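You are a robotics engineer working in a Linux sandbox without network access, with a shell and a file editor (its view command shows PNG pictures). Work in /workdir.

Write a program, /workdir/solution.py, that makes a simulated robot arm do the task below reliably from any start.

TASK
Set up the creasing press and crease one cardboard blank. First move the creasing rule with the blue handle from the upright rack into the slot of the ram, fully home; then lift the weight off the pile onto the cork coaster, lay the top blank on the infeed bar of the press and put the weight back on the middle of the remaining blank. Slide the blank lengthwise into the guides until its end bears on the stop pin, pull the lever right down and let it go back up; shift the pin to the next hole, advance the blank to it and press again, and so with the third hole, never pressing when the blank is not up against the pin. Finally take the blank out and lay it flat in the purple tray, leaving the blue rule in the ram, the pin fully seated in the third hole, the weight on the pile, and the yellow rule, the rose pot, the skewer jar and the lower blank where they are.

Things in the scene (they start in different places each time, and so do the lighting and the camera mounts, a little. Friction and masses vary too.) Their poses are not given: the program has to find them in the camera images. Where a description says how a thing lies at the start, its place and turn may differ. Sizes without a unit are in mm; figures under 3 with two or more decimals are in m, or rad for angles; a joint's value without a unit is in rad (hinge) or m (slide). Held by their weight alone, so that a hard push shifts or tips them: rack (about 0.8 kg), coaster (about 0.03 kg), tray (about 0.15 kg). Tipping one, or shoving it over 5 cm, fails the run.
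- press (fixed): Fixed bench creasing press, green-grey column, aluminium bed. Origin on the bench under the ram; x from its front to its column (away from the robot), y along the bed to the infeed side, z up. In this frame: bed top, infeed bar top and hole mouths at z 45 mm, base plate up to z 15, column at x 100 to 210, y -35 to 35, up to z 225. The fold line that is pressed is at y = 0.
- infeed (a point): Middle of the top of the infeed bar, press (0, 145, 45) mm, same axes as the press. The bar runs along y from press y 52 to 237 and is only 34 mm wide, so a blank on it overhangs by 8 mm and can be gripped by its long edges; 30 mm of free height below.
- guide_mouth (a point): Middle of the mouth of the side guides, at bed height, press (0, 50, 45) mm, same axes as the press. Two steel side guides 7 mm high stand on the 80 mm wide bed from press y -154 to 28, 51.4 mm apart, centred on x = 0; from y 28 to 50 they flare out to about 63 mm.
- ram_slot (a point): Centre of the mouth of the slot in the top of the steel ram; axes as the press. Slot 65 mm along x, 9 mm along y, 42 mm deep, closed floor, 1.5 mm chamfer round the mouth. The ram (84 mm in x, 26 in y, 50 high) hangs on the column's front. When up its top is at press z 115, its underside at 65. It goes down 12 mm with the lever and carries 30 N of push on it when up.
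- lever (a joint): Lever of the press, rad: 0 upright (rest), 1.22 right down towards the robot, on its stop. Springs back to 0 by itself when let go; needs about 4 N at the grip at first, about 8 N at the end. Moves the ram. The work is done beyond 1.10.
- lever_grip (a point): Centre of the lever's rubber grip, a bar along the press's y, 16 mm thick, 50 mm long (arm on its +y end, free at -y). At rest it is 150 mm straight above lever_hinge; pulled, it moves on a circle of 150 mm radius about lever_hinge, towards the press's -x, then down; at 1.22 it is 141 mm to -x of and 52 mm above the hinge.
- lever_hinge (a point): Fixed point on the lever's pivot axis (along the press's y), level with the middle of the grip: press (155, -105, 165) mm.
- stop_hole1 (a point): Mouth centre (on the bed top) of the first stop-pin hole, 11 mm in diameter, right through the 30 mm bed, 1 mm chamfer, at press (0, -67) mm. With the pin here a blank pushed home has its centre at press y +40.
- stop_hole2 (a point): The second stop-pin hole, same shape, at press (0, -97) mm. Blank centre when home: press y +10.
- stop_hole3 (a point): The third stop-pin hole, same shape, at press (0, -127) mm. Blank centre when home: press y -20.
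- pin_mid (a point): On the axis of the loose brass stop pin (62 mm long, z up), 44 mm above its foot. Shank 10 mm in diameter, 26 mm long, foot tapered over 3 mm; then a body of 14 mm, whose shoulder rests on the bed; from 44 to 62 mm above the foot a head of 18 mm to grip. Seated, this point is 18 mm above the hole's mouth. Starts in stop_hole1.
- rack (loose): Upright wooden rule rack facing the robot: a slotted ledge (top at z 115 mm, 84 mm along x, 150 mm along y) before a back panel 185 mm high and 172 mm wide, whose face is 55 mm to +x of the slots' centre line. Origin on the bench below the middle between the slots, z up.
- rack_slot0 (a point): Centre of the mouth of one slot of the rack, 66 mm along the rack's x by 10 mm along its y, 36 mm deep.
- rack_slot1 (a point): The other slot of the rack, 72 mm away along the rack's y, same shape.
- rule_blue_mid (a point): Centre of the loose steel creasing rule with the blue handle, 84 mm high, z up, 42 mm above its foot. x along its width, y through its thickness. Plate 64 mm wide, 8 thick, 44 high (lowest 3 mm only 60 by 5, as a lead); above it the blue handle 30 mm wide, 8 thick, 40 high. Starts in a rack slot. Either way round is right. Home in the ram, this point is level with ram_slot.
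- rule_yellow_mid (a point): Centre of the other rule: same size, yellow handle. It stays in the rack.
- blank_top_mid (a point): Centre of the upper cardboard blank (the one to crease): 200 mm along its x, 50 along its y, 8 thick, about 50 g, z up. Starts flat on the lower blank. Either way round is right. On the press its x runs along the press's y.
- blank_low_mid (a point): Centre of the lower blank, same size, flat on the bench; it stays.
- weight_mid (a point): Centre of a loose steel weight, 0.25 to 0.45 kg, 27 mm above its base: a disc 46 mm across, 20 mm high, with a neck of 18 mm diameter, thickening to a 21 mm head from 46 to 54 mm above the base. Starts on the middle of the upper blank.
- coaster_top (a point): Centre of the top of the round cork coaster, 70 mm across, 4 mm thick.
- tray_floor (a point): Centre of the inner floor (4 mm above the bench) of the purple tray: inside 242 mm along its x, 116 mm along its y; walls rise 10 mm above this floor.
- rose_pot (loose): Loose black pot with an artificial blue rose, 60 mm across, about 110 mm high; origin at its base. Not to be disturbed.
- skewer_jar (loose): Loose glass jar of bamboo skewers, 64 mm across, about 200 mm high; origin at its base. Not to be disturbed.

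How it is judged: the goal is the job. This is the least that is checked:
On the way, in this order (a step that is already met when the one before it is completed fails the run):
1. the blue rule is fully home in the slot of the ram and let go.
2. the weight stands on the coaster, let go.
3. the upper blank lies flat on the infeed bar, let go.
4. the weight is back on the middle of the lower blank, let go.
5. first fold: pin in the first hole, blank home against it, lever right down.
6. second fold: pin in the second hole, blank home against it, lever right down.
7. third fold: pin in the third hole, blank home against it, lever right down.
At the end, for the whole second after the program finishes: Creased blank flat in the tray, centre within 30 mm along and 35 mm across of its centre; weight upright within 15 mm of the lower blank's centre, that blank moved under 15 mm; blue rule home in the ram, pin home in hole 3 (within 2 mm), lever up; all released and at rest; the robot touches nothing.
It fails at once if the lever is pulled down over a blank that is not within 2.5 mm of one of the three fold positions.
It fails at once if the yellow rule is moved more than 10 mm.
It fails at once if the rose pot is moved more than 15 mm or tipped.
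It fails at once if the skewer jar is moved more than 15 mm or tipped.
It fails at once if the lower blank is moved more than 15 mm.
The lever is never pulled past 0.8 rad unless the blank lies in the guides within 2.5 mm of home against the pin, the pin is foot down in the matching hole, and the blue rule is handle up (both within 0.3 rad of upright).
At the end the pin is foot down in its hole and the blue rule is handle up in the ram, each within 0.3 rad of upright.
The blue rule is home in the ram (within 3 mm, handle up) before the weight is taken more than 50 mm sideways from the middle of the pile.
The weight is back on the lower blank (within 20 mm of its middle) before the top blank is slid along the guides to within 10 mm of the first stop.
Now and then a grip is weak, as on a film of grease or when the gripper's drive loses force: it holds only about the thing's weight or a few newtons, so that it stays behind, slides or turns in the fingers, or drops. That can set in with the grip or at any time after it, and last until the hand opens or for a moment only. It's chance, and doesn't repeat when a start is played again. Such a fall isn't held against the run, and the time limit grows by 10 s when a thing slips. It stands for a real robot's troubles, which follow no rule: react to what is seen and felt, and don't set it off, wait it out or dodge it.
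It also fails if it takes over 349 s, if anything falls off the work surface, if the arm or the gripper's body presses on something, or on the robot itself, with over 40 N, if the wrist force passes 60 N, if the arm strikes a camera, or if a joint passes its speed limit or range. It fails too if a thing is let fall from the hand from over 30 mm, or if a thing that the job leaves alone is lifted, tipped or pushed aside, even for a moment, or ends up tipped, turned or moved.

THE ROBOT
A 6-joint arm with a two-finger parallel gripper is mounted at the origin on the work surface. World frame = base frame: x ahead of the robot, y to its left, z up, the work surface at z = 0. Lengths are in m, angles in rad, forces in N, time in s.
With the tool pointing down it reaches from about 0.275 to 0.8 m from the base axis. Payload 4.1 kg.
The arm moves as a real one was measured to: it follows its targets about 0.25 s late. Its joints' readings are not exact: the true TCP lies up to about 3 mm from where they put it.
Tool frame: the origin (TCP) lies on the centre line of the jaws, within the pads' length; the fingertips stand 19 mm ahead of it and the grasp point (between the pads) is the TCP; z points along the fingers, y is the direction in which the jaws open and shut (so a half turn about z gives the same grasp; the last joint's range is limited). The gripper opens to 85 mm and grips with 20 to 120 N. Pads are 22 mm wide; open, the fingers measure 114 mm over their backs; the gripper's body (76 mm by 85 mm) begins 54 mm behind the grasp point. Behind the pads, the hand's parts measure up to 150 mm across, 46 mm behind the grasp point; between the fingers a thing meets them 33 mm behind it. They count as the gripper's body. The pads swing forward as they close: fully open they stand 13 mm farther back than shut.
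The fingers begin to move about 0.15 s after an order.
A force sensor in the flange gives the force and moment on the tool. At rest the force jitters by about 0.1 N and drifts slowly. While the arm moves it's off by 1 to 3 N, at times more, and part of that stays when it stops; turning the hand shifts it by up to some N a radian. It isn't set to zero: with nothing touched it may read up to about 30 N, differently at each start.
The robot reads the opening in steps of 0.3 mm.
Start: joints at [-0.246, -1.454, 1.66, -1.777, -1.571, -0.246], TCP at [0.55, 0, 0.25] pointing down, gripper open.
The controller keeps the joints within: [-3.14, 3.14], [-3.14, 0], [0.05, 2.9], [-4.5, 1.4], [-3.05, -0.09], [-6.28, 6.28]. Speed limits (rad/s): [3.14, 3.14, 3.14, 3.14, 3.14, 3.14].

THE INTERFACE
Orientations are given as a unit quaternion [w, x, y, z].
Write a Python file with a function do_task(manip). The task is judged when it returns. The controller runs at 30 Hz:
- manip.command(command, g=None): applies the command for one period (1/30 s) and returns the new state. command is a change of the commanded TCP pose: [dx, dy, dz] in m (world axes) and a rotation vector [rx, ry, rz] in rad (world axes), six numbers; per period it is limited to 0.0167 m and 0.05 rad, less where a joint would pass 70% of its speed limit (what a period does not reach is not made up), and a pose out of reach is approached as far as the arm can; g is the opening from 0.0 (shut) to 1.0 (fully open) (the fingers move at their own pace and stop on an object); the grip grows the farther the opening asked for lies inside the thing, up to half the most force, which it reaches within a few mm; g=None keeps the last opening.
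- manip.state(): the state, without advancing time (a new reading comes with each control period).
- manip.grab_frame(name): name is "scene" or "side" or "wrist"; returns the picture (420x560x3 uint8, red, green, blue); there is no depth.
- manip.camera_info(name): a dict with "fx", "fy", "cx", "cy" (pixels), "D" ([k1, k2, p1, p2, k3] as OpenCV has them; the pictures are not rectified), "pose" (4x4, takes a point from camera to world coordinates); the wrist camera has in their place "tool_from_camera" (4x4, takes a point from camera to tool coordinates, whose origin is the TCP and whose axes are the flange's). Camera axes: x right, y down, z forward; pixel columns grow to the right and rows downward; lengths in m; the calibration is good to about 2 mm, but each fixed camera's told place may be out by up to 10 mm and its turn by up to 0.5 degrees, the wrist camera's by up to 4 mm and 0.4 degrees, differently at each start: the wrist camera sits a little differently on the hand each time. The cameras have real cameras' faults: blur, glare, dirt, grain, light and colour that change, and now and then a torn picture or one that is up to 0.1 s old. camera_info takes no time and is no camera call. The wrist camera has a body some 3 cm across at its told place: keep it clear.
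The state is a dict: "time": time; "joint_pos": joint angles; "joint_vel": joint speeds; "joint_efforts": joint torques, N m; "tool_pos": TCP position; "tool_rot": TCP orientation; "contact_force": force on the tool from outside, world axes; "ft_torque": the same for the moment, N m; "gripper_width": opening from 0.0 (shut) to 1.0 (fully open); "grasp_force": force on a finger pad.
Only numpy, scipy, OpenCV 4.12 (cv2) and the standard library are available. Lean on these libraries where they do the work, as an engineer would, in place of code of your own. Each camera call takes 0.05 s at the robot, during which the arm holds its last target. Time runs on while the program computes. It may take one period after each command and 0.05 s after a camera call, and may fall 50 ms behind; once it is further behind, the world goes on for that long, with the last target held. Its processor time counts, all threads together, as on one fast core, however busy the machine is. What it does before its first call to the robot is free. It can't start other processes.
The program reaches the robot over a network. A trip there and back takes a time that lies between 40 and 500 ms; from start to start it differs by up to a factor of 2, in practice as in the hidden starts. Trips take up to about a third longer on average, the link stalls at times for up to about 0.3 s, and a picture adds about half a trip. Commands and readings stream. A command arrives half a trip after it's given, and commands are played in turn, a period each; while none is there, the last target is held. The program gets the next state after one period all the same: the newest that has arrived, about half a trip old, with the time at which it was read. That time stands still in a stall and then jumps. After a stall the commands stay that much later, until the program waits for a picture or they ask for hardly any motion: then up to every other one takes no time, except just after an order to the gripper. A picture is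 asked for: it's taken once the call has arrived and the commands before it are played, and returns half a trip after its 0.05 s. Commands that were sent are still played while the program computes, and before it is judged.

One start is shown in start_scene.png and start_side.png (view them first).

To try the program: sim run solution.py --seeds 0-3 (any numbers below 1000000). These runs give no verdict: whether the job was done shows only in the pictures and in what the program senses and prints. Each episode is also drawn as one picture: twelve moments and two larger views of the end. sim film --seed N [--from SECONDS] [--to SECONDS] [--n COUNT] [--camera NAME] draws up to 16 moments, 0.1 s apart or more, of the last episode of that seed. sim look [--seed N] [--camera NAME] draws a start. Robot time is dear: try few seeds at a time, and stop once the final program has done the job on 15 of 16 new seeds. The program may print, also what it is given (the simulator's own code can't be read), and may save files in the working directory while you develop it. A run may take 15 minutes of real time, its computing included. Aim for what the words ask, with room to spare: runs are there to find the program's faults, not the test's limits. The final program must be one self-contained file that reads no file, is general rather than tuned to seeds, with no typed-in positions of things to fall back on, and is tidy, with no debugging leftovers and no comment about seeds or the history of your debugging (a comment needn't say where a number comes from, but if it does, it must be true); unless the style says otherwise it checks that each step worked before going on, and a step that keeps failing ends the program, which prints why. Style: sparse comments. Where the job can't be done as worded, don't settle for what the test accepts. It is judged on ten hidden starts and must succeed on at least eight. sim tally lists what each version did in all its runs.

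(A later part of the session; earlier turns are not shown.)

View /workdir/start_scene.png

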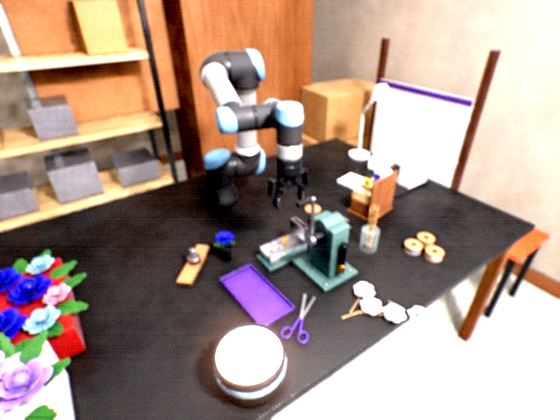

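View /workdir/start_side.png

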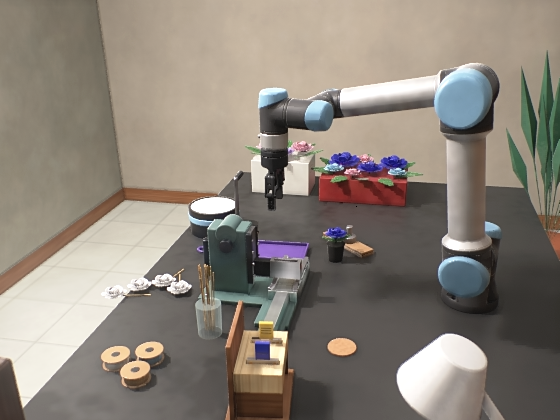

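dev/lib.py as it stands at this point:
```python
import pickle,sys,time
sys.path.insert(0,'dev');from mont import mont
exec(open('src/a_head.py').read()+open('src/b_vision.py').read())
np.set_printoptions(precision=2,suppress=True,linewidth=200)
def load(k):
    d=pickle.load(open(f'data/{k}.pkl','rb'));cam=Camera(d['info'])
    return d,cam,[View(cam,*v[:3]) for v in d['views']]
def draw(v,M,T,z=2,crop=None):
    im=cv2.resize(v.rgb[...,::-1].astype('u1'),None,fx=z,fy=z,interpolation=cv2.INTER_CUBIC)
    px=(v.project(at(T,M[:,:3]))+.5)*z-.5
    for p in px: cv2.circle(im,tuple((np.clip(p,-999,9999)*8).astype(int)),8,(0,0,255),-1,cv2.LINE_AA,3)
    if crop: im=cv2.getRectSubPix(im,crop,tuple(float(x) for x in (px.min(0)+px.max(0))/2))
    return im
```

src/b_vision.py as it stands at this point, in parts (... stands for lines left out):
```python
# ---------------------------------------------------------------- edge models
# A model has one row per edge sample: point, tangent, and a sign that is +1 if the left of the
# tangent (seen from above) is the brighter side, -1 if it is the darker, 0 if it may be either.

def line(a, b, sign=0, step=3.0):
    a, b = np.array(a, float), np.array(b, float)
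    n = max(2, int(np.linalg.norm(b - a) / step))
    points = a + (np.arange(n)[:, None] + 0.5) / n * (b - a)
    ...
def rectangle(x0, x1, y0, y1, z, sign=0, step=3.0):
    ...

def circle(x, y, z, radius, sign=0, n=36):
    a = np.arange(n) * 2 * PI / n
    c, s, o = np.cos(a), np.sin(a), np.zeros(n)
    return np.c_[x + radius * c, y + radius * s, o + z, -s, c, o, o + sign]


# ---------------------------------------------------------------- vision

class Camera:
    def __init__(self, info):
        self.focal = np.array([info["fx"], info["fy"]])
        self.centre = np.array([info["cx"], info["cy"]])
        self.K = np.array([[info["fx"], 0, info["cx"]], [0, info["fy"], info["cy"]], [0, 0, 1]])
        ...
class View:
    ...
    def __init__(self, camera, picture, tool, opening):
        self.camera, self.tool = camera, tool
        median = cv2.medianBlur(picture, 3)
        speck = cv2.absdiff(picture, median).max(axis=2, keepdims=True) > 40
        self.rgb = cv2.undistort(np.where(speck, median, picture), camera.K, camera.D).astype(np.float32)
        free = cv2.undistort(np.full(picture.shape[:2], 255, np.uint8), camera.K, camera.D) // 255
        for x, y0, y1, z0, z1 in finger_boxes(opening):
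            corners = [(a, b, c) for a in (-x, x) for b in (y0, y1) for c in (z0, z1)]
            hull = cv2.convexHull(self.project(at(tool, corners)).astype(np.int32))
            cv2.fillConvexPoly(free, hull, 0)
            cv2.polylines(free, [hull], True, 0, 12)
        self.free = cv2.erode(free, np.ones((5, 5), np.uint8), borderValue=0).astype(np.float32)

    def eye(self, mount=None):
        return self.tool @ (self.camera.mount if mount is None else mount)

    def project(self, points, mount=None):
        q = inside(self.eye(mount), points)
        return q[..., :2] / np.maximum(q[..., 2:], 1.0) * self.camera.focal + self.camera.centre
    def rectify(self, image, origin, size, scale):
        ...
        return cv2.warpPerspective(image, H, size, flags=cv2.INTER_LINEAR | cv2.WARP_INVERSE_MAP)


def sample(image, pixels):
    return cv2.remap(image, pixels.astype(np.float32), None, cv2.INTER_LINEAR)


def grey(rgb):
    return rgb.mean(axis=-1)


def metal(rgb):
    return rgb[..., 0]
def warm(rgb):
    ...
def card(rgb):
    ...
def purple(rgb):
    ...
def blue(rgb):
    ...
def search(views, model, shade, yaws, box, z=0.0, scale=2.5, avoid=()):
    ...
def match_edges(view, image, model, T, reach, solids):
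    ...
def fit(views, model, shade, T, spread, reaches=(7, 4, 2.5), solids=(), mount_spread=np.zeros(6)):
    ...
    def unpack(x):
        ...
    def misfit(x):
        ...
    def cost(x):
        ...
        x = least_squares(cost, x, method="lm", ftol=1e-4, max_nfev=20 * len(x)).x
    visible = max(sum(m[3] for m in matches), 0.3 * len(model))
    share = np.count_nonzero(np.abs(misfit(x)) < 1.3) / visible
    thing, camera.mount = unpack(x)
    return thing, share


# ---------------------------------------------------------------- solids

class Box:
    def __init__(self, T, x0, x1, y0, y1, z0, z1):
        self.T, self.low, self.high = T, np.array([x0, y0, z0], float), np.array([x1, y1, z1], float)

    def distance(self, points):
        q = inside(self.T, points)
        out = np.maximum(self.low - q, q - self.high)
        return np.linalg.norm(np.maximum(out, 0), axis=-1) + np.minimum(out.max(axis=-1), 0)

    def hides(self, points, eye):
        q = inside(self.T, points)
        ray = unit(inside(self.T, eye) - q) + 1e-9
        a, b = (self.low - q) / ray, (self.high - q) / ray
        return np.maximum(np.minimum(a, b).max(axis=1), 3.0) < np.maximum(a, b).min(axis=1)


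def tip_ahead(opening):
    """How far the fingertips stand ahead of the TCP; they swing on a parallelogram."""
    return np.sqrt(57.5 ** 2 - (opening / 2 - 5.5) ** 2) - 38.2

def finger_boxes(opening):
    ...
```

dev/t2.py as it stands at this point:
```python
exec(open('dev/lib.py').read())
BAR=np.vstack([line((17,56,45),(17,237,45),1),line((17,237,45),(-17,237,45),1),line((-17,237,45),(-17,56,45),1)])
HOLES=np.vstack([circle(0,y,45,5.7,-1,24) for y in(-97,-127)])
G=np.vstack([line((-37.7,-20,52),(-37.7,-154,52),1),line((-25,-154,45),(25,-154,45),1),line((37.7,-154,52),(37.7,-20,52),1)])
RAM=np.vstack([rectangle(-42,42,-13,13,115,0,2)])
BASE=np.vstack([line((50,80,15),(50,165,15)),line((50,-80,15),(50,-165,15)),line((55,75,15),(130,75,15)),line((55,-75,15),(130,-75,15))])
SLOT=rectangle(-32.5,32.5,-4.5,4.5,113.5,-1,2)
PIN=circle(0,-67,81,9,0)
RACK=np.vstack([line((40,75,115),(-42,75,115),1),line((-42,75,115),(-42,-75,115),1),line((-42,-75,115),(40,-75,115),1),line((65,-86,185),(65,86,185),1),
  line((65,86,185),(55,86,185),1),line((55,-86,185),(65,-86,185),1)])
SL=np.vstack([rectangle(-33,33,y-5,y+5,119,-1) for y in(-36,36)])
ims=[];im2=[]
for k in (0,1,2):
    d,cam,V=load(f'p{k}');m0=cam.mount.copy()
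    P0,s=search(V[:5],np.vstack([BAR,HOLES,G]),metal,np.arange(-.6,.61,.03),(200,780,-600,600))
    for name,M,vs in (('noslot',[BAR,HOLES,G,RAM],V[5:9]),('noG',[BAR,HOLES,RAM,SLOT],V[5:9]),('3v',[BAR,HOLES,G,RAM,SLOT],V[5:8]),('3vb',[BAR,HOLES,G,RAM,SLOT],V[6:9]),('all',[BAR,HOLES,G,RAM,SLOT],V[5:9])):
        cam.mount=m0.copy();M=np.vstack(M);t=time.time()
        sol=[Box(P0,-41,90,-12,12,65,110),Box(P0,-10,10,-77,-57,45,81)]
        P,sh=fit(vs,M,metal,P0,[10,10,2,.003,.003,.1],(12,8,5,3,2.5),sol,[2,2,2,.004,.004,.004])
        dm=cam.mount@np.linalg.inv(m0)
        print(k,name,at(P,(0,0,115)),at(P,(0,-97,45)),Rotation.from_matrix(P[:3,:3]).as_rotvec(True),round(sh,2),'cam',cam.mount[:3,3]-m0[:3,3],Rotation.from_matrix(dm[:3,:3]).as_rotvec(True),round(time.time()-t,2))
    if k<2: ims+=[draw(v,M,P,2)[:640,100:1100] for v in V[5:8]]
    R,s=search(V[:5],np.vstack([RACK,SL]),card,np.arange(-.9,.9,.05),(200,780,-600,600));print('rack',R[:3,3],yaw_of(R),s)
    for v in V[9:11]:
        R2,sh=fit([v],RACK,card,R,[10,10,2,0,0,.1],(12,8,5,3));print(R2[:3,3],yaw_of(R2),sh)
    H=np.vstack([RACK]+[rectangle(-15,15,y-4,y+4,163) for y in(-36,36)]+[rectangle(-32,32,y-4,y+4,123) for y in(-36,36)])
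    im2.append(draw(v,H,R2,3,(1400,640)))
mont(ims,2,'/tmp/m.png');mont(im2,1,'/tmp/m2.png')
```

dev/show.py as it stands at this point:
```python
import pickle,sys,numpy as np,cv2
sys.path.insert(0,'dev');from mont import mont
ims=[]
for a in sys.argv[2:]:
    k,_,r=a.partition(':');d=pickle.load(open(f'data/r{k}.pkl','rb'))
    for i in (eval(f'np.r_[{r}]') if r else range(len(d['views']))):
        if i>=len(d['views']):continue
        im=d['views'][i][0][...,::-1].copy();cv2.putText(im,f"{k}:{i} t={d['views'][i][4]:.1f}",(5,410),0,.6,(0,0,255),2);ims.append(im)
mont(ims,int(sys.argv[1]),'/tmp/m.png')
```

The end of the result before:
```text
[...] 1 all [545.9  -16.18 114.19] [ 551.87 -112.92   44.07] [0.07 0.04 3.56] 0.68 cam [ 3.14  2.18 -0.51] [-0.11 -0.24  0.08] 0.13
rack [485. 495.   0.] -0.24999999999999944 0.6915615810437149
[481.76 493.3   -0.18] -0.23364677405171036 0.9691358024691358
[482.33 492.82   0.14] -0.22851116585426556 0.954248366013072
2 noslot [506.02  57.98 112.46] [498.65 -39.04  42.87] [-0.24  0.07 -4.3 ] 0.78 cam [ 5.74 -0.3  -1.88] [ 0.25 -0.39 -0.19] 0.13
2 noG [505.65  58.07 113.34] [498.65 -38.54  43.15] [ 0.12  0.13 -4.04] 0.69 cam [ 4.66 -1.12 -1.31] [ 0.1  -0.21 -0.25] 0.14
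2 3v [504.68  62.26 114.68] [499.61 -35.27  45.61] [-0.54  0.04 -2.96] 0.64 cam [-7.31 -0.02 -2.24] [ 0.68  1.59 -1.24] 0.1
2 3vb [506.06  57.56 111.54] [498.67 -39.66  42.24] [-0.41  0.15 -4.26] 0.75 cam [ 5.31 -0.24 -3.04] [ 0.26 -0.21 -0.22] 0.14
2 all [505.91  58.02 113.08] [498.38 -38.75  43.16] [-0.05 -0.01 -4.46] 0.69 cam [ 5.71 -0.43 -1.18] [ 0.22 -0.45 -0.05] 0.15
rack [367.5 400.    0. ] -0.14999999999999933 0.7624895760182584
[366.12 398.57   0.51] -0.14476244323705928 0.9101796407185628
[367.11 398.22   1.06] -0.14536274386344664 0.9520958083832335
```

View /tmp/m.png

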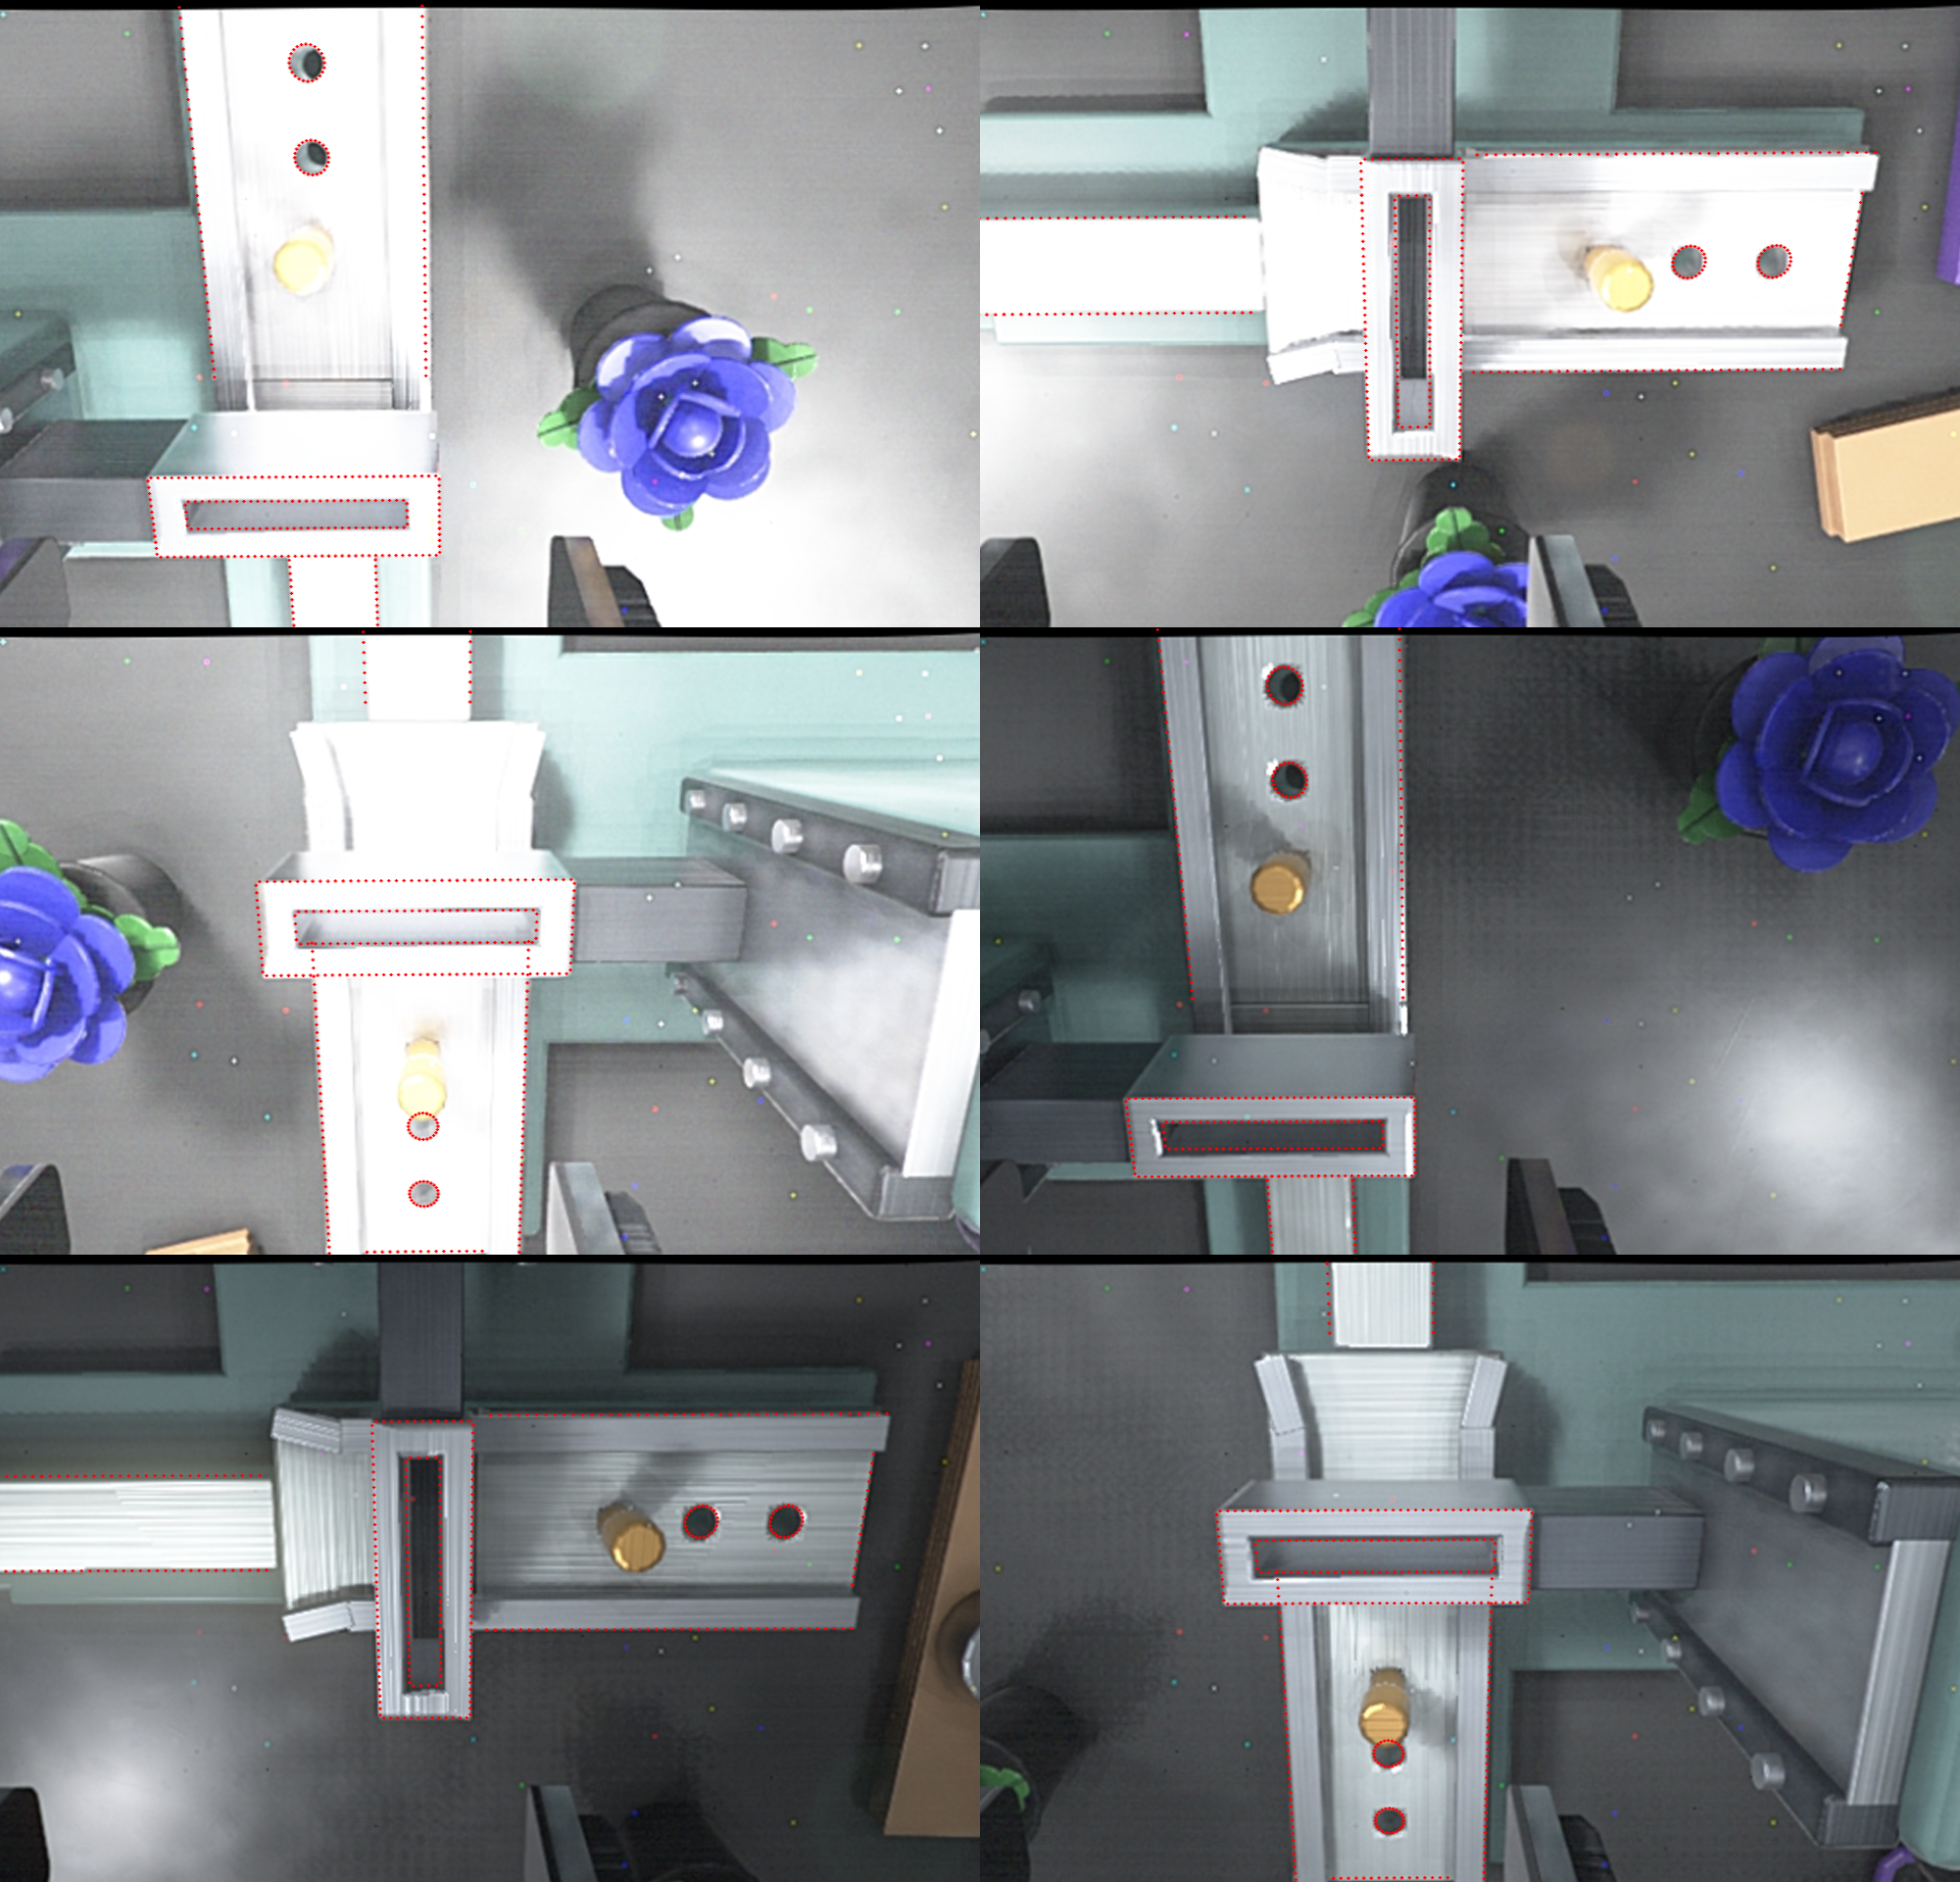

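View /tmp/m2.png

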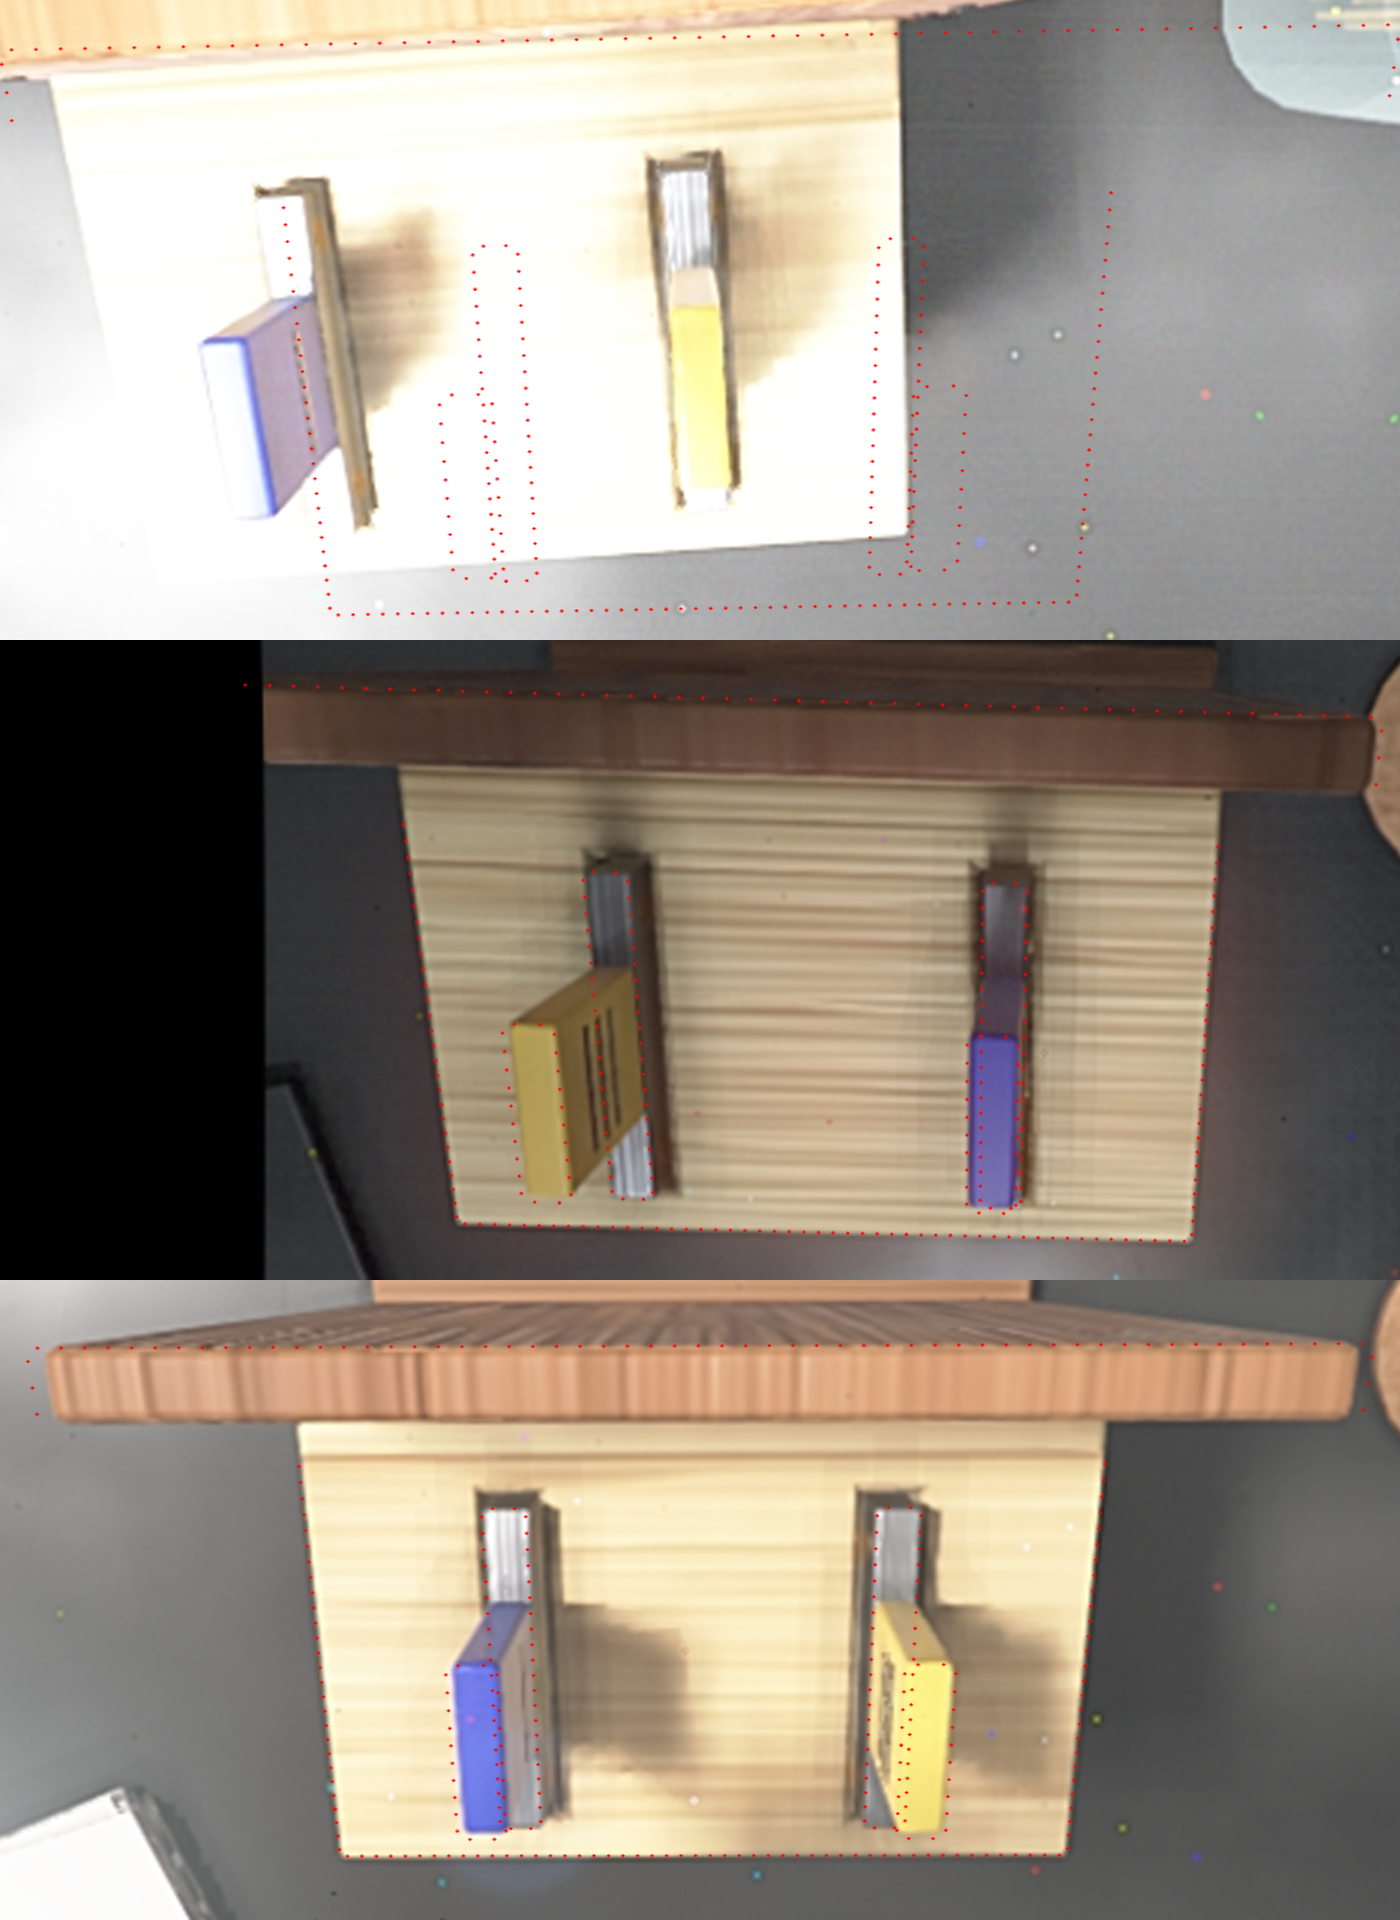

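```bash
cd /workdir; python3 - <<'E'
s=open('src/b_vision.py').read()
a=s.index('def grey(rgb)');b=s.index('# ---------------------------------------------------------------- solids')
new='''def search(views, model, yaws, box, z=0.0, scale=2.5, avoid=()):
    """Best level pose of a model with its origin in box = (x0, x1, y0, y1), and its score (0 to 1)."""
    half = int(max(np.linalg.norm(edges[:, :2], axis=1).max() for _, _, edges in model) / scale) + 2
    corner = np.array([box[0], box[2]]) - half * scale
    size = tuple(cv2.getOptimalDFTSize(int((b - a) / scale) + 2 * half + 1) for a, b in (box[:2], box[2:]))
    layers = []
    for shade, sign, edges in model:
        power = 1 if sign else 2
        for level in np.unique(edges[:, 2]):
            field, count = 0, 0
            for view in views:
                image, free = (view.rectify(i, (*corner, z + level), size, scale)
                               for i in (cv2.GaussianBlur(view.shade(shade), (0, 0), 0.8), view.free))
                image = cv2.GaussianBlur(image, (0, 0), 1.0)
                free = cv2.erode(free, np.ones((5, 5), np.uint8))
                slope = (cv2.Sobel(image, -1, 1, 0) + 1j * cv2.Sobel(image, -1, 0, 1)) / 8
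                strength = np.abs(slope) + 1e-6
                field = field + (slope / strength) ** power * (free * strength / (strength + 2))
                count = count + free
            layers.append((fft.fft2(field / np.maximum(count, 1)), sign or 1, power, edges[edges[:, 2] == level]))
    grid = np.stack(np.meshgrid(np.arange(size[0]), np.arange(size[1])), axis=-1) * scale + corner
    allowed = np.all((grid >= box[::2]) & (grid <= box[1::2]), axis=-1)
    for solid in avoid:
        allowed &= solid.gap(grid) > 0
    best = -1.0, None
    for yaw in yaws:
        R, total = rot(UP * yaw), 0
        for spectrum, sign, power, edges in layers:
            cells = np.rint(edges[:, :3] @ R.T / scale).astype(int)
            tangent = edges[:, 3:] @ R.T
            template = np.zeros_like(spectrum)
            np.add.at(template, (cells[:, 1], cells[:, 0]), sign * (1j * tangent[:, 0] - tangent[:, 1]) ** power)
            total = total + spectrum * fft.fft2(template).conj()
        score = fft.ifft2(total).real * allowed / sum(len(layer[3]) for layer in layers)
        peak = np.unravel_index(score.argmax(), score.shape)
        if score[peak] > best[0]:
            best = score[peak], flat_pose(*grid[peak], z, yaw)
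    return best[1], best[0]


def around(point, radius):
    return point[0] - radius, point[0] + radius, point[1] - radius, point[1] + radius


def match_edges(view, part, T, reach, solids=()):
    """Looks across each visible model edge for a picture edge within reach pixels."""
    shade, sign, edges = part
    points = at(T, edges[:, :3])
    pixels = view.project(points)
    along = unit(view.project(points + edges[:, 3:] @ T[:3, :3].T) - pixels)
    normals = np.c_[along[:, 1], -along[:, 0]]
    offsets = np.arange(-reach - 1, reach + 1.25, 0.5)
    rays = pixels[:, None] + offsets[:, None] * normals[:, None]
    visible = sample(view.free, rays).min(axis=1) > 0.99
    for solid in solids:
        visible &= ~solid.hides(points, view.eye()[:3, 3])
    profile = sum(sample(view.shade(shade), rays + k * along[:, None]) for k in (-1.5, 0, 1.5)) / 3
    slope = 2 * gaussian_filter1d(profile, 1.4, axis=1, order=1, mode="nearest")
    slope = slope * sign if sign else np.abs(slope)
    left, mid, right = slope[:, :-2], slope[:, 1:-1], slope[:, 2:]
    merit = mid * ((mid >= left) & (mid > right) & (mid > 2.5)) * np.exp(-(offsets[1:-1] / reach) ** 2)
    found = np.flatnonzero(visible & (merit.max(axis=1) > 0))
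    k = merit[found].argmax(axis=1)
    a, b, c = left[found, k], mid[found, k], right[found, k]
    shift = offsets[k + 1] + 0.25 * (a - c) / (a - 2 * b + c)
    return view, edges[found, :3], pixels[found] + shift[:, None] * normals[found], normals[found], visible.sum()


def fit(views, model, T, spread, reaches=(6, 4, 2.5), solids=(), mount_spread=(0,) * 6, starts=None):
    """Refines pose T, and the camera's mount with it if mount_spread allows.

    A spread is the prior deviation of the six pose parameters; zero holds one fixed. starts may give
    each view its own first guess. Returns the pose and the share of visible edges that agree with it.
    """
    camera = views[0].camera
    told = camera.mount
    spread = np.r_[spread, mount_spread]
    free = np.flatnonzero(spread)

    def unpack(x):
        step = np.zeros(12)
        step[free] = x * spread[free]
        return nudged(T, step[:6]), nudged(told, step[6:])

    def misfit(x):
        thing, mount = unpack(x)
        return np.concatenate([((view.project(at(thing, points), mount) - pixels) * normals).sum(axis=1)
                               for view, points, pixels, normals, _ in matches])

    def cost(x, width):
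        r = misfit(x)
        return np.r_[0.4 * np.sign(r) * width * np.sqrt(np.log1p((r / width) ** 2)), x]

    x = np.zeros(len(free))
    guesses = starts or [T] * len(views)
    for reach in reaches:
        matches = [match_edges(v, part, guess, reach, solids) for v, guess in zip(views, guesses) for part in model]
        x = least_squares(cost, x, method="lm", ftol=1e-4, max_nfev=25 * len(x), args=(reach / 3,)).x
        result, camera.mount = unpack(x)
        guesses = [result] * len(views)
    visible = max(sum(m[4] for m in matches), 0.3 * sum(len(part[2]) for part in model))
    return result, np.count_nonzero(np.abs(misfit(x)) < 1.5) / visible


'''
s=s[:a]+new+s[b:]
a=s.index('# A model has');b=s.index('# ---------------------------------------------------------------- vision')
s=s[:a]+'''# A model is a list of parts (shade, sign, edges). Edges has a point and a tangent in each row. The sign is
# +1 if the shade is stronger left of the tangent (inside an outline), -1 if weaker, 0 if it may be either.

def chain(corners, z, step=3.0):
    rows = []
    for a, b in zip(corners, corners[1:]):
        a, b = np.array([*a, z], float), np.array([*b, z], float)
        n = max(2, int(np.linalg.norm(b - a) / step))
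        rows.append(np.c_[a + (np.arange(n)[:, None] + 0.5) / n * (b - a), np.tile(unit(b - a), (n, 1))])
    return np.vstack(rows)


def rectangle(x0, x1, y0, y1, z, step=3.0):
    return chain([(x0, y0), (x1, y0), (x1, y1), (x0, y1), (x0, y0)], z, step)


def circle(x, y, z, radius, n=36):
    a = np.arange(n) * 2 * PI / n
    c, s, o = np.cos(a), np.sin(a), np.zeros(n)
    return np.c_[x + radius * c, y + radius * s, o + z, -s, c, o]


SHADES = {"red": (1, 0, 0), "grey": (0.3, 0.4, 0.3), "pale": (0, 0, 1), "warm": (1, 0, -1),
          "purple": (0.5, -1, 0.5), "blue": (-0.3, -0.7, 1), "teal": (-2, 2, 0)}
HOLE_Y = (-67, -97, -127)
SLOT_Y = (-36, 36)

BED = [("red", 1, np.vstack([chain([(17, 56), (17, 237), (-17, 237), (-17, 56)], 45),
                             chain([(-25, -154), (25, -154)], 45),
                             chain([(-37.7, -20), (-37.7, -154)], 52), chain([(37.7, -154), (37.7, -20)], 52)])),
       ("red", -1, np.vstack([circle(0, y, 45, 5.7, 24) for y in HOLE_Y[1:]]))]
PRESS = BED + [("red", 0, rectangle(-42, 42, -13, 13, 115, 2)), ("red", -1, rectangle(-33, 33, -5, 5, 114))]
RACK = [("grey", 1, chain([(40, 75), (-42, 75), (-42, -75), (40, -75)], 115)),
        ("warm", 1, chain([(65, -82), (65, 82)], 185))]
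RACK_SLOTS = [("grey", -1, np.vstack([rectangle(-34, 34, y - 6, y + 6, 118) for y in SLOT_Y]))]
BLANK = [(shade, 1, rectangle(-100, 100, -25, 25, 8)) for shade in ("red", "warm")]
COASTER = [(shade, 1, circle(0, 0, 4, 35, 60)) for shade in ("red", "warm")]
TRAY = [("purple", 1, rectangle(-124, 124, -61, 61, 14, 4))]
ROSE = [("blue", 1, np.vstack([circle(0, 0, 95, r) for r in (27, 30, 33)]))]
JAR = [("teal", 1, np.vstack([circle(0, 0, z, 32) for z in (5, 45, 85)]))]


'''+s[b:]
s=s.replace('''        self.camera, self.tool = camera, tool
''','''        self.camera, self.tool, self.shades = camera, tool, {}
''').replace('''    def eye(self''','''    def shade(self, name):
        """A one-channel version of the picture; colour differences are taken relative to brightness."""
        if name not in self.shades:
            image = self.rgb @ np.float32(SHADES[name])
            if min(SHADES[name]) < 0:
                image *= 255 / (self.shade("grey") + 60)
            self.shades[name] = image
        return self.shades[name]

    def eye(self''')
a=s.index('class Box');b=s.index('    def hides')
s=s[:a]+'''class Box:
    """An upright box in the frame T; pad widens and rounds its footprint."""

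    def __init__(self, T, x0, x1, y0, y1, z0, z1, pad=0):
        self.T, self.low, self.high = T, np.array([x0, y0, z0], float), np.array([x1, y1, z1], float)
        self.pad, self.top = pad, T[2, 3] + z1

    def gap(self, points):
        """Level distance of points from the footprint."""
        q = (points[..., :2] - self.T[:2, 3]) @ self.T[:2, :2]
        out = np.maximum(np.maximum(self.low[:2] - q, q - self.high[:2]), 0)
        return np.hypot(out[..., 0], out[..., 1]) - self.pad

'''+s[b:]
open('src/b_vision.py','w').write(s)
E
sed -i 's/    im=cv2.resize(v.rgb/    if isinstance(M,list): M=np.vstack([p[2] for p in M])\n&/' dev/lib.py
cat > dev/t3.py <<'E'
exec(open('dev/lib.py').read())
def TT(s): return pose(s['tool_pos']*1000,Rotation.from_quat(np.roll(s['tool_rot'],-1)).as_matrix())
B=(220,780,-620,620);ims=[]
for k in ('p0','p1','p2','sv4','sv0'):
    if k[0]=='p': d,cam,V=load(k);S=V[:5]
    else:
        d=pickle.load(open(f'data/{k}.pkl','rb'));cam=Camera(d['info']['wrist']);S=[View(cam,im,TT(s),85) for im,s in d['shots'][1:]]
    t=time.process_time()
    P,s=search(S,BED,np.arange(-.6,.61,.03),B);av=[Box(P,-60,60,-180,250,0,1),Box(P,0,260,-150,130,0,1)]
    R={}
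    for n,M,y in (('rack',RACK+RACK_SLOTS,np.arange(-.9,.9,.05)),('pile',BLANK,np.arange(0,PI,.05)),('coaster',COASTER,[0]),('tray',TRAY,np.arange(0,PI,.04)),('rose',ROSE,[0]),('jar',JAR,[0])):
        R[n],s=search(S,M,y,B,avoid=av if n=='jar' else ());print(k,n,R[n][:2,3],round(yaw_of(R[n]),2),round(s,2))
    print(time.process_time()-t)
    ims+=[draw(S[-1],JAR,R['jar'],2,(400,400)),draw(S[-1],RACK,R['rack'],2,(400,400))]
    if k[0]=='p':
      m0=cam.mount.copy();f0=cam.focal.copy();D0=cam.D.copy()
      for f,k1 in ((1,0),(.99,0),(1.01,0),(1,-.04),(1,.04)):
        cam.focal=f0*f;cam.D=D0+[k1,0,0,0,0];cam.mount=m0.copy()
        vs=[View(cam,*d['views'][i][:3]) for i in (5,6,7,8,11)]
        st=[search([v],PRESS,yaw_of(P)+np.arange(-.03,.031,.015),around(P[:3,3],15),scale=1.5)[0] for v in vs]
        sol=[Box(P,-41,90,-12,12,65,110),Box(P,-10,10,-77,-57,45,81)]
        Q,sh=fit(vs,PRESS,P,[10,10,2,.002,.002,.1],(6,5,4,3,2.5),sol,[2,2,2,.004,.004,.004],st)
        dm=cam.mount@np.linalg.inv(m0)
        print(k,f,k1,at(Q,(0,0,115)),at(Q,(0,-97,45)),Rotation.from_matrix(Q[:3,:3]).as_rotvec(True),round(sh,2),'cam',cam.mount[:3,3]-m0[:3,3],Rotation.from_matrix(dm[:3,:3]).as_rotvec(True))
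mont(ims,4,'/tmp/m.png')
E
OMP_NUM_THREADS=1 python3 dev/t3.py
```

View /tmp/m.png

```text
p0 rack [535. 455.] 0.15 0.74
p0 pile [ 585. -355.] 0.0 0.48
p0 coaster [407.5 205. ] 0.0 0.72
p0 tray [ 600. -380.] 3.12 0.77
p0 rose [ 390. -115.] 0.0 0.85
p0 jar [ 515. -360.] 0.0 0.31
1.5959898430000001
p0 1 0 [ 505.13 -107.13  115.06] [ 497.1  -203.66   44.87] [ 0.11 -0.   -4.75] 0.8 cam [ 2.48 -1.77  0.06] [-0.18 -0.03 -0.06]
p0 0.99 0 [ 505.14 -107.15  116.28] [ 497.09 -203.72   46.14] [ 0.08 -0.01 -4.76] 0.8 cam [ 1.73 -1.75  1.28] [-0.19 -0.05 -0.05]
p0 1.01 0 [ 505.13 -107.1   113.84] [ 497.1  -203.6    43.61] [ 0.14  0.   -4.75] 0.8 cam [ 3.21 -1.76 -1.16] [-0.18 -0.02 -0.07]
p0 1 -0.04 [ 505.15 -107.17  115.73] [ 497.1  -203.81   45.7 ] [ 0.02 -0.01 -4.77] 0.78 cam [ 2.26 -1.5   0.73] [-0.13 -0.09 -0.04]
p0 1 0.04 [ 505.15 -107.03  114.43] [ 497.07 -203.48   44.14] [ 0.17  0.   -4.78] 0.78 cam [ 2.81 -1.75 -0.57] [-0.17 -0.01 -0.06]
p1 rack [487.5 495. ] -0.25 0.74
p1 pile [ 520. -245.] 0.05 0.86
p1 coaster [500.  327.5] 0.0 0.94
p1 tray [ 495. -410.] 0.04 0.82
p1 rose [ 400. -130.] 0.0 0.84
p1 jar [507.5 460. ] 0.0 0.35
1.6487468940000003
p1 1 0 [545.86 -16.12 114.19] [ 552.17 -112.86   44.12] [0.04 0.02 3.74] 0.77 cam [ 2.84  2.34 -0.81] [-0.04 -0.14 -0.04]
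p1 0.99 0 [545.88 -16.12 115.39] [ 552.24 -112.91   45.39] [0.   0.01 3.77] 0.78 cam [2.11 2.27 0.39] [-0.05 -0.15 -0.07]
p1 1.01 0 [545.83 -16.11 112.97] [ 552.08 -112.82   42.85] [0.07 0.03 3.72] 0.77 cam [ 3.56  2.4  -2.03] [-0.03 -0.13 -0.01]
p1 1 -0.04 [545.88 -16.14 114.71] [ 552.25 -112.99   44.78] [-0.04  0.01  3.76] 0.77 cam [ 2.72  2.31 -0.29] [-0.04 -0.19 -0.04]
p1 1 0.04 [545.85 -16.06 113.49] [ 552.14 -112.71   43.29] [0.12 0.04 3.74] 0.76 cam [ 2.94  2.49 -1.51] [-0.02 -0.07 -0.03]
p2 rack [367.5 400. ] -0.15 0.76
p2 pile [ 450.  -507.5] 2.95 0.82
p2 coaster [392.5 182.5] 0.0 0.92
p2 tray [ 390. -355.] 0.04 0.83
p2 rose [ 397.5 -105. ] 0.0 0.76
p2 jar [ 410. -440.] 0.0 0.32
1.6234235539999986
p2 1 0 [505.66  58.13 113.47] [498.5  -38.58  43.44] [ 0.02  0.01 -4.22] 0.78 cam [ 4.19 -0.57 -1.53] [ 0.21 -0.16 -0.14]
p2 0.99 0 [505.64  58.16 114.7 ] [498.53 -38.61  44.74] [-0.02  0.   -4.2 ] 0.8 cam [ 3.49 -0.74 -0.3 ] [ 0.19 -0.16 -0.2 ]
p2 1.01 0 [505.66  58.12 112.22] [498.47 -38.54  42.13] [ 0.05  0.02 -4.23] 0.77 cam [ 4.92 -0.46 -2.78] [ 0.22 -0.14 -0.1 ]
p2 1 -0.04 [505.6   58.19 114.14] [498.5 -38.6  44.2] [-0.04 -0.   -4.2 ] 0.76 cam [ 4.17 -0.86 -0.86] [ 0.16 -0.22 -0.19]
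p2 1 0.04 [505.8   58.11 112.52] [498.62 -38.5   42.35] [ 0.1   0.02 -4.23] 0.76 cam [ 4.46 -0.35 -2.48] [ 0.25 -0.09 -0.14]
sv4 rack [457.5 415. ] 0.15 0.63
sv4 pile [ 402.5 -405. ] 0.75 0.79
sv4 coaster [352.5 250. ] 0.0 0.91
sv4 tray [ 570.  -217.5] 3.12 0.77
sv4 rose [ 370.  -182.5] 0.0 0.84
sv4 jar [445. 410.] 0.0 0.42
1.4152005249999995
sv0 rack [ 432.5 -430. ] 0.15 0.29
sv0 pile [ 400. -370.] 1.7 0.51
sv0 coaster [402.5 202.5] 0.0 0.6
sv0 tray [ 592.5 -375. ] 0.04 0.34
sv0 rose [ 385.  -117.5] 0.0 0.87
sv0 jar [530.  407.5] 0.0 0.32
1.4799928200000014
```

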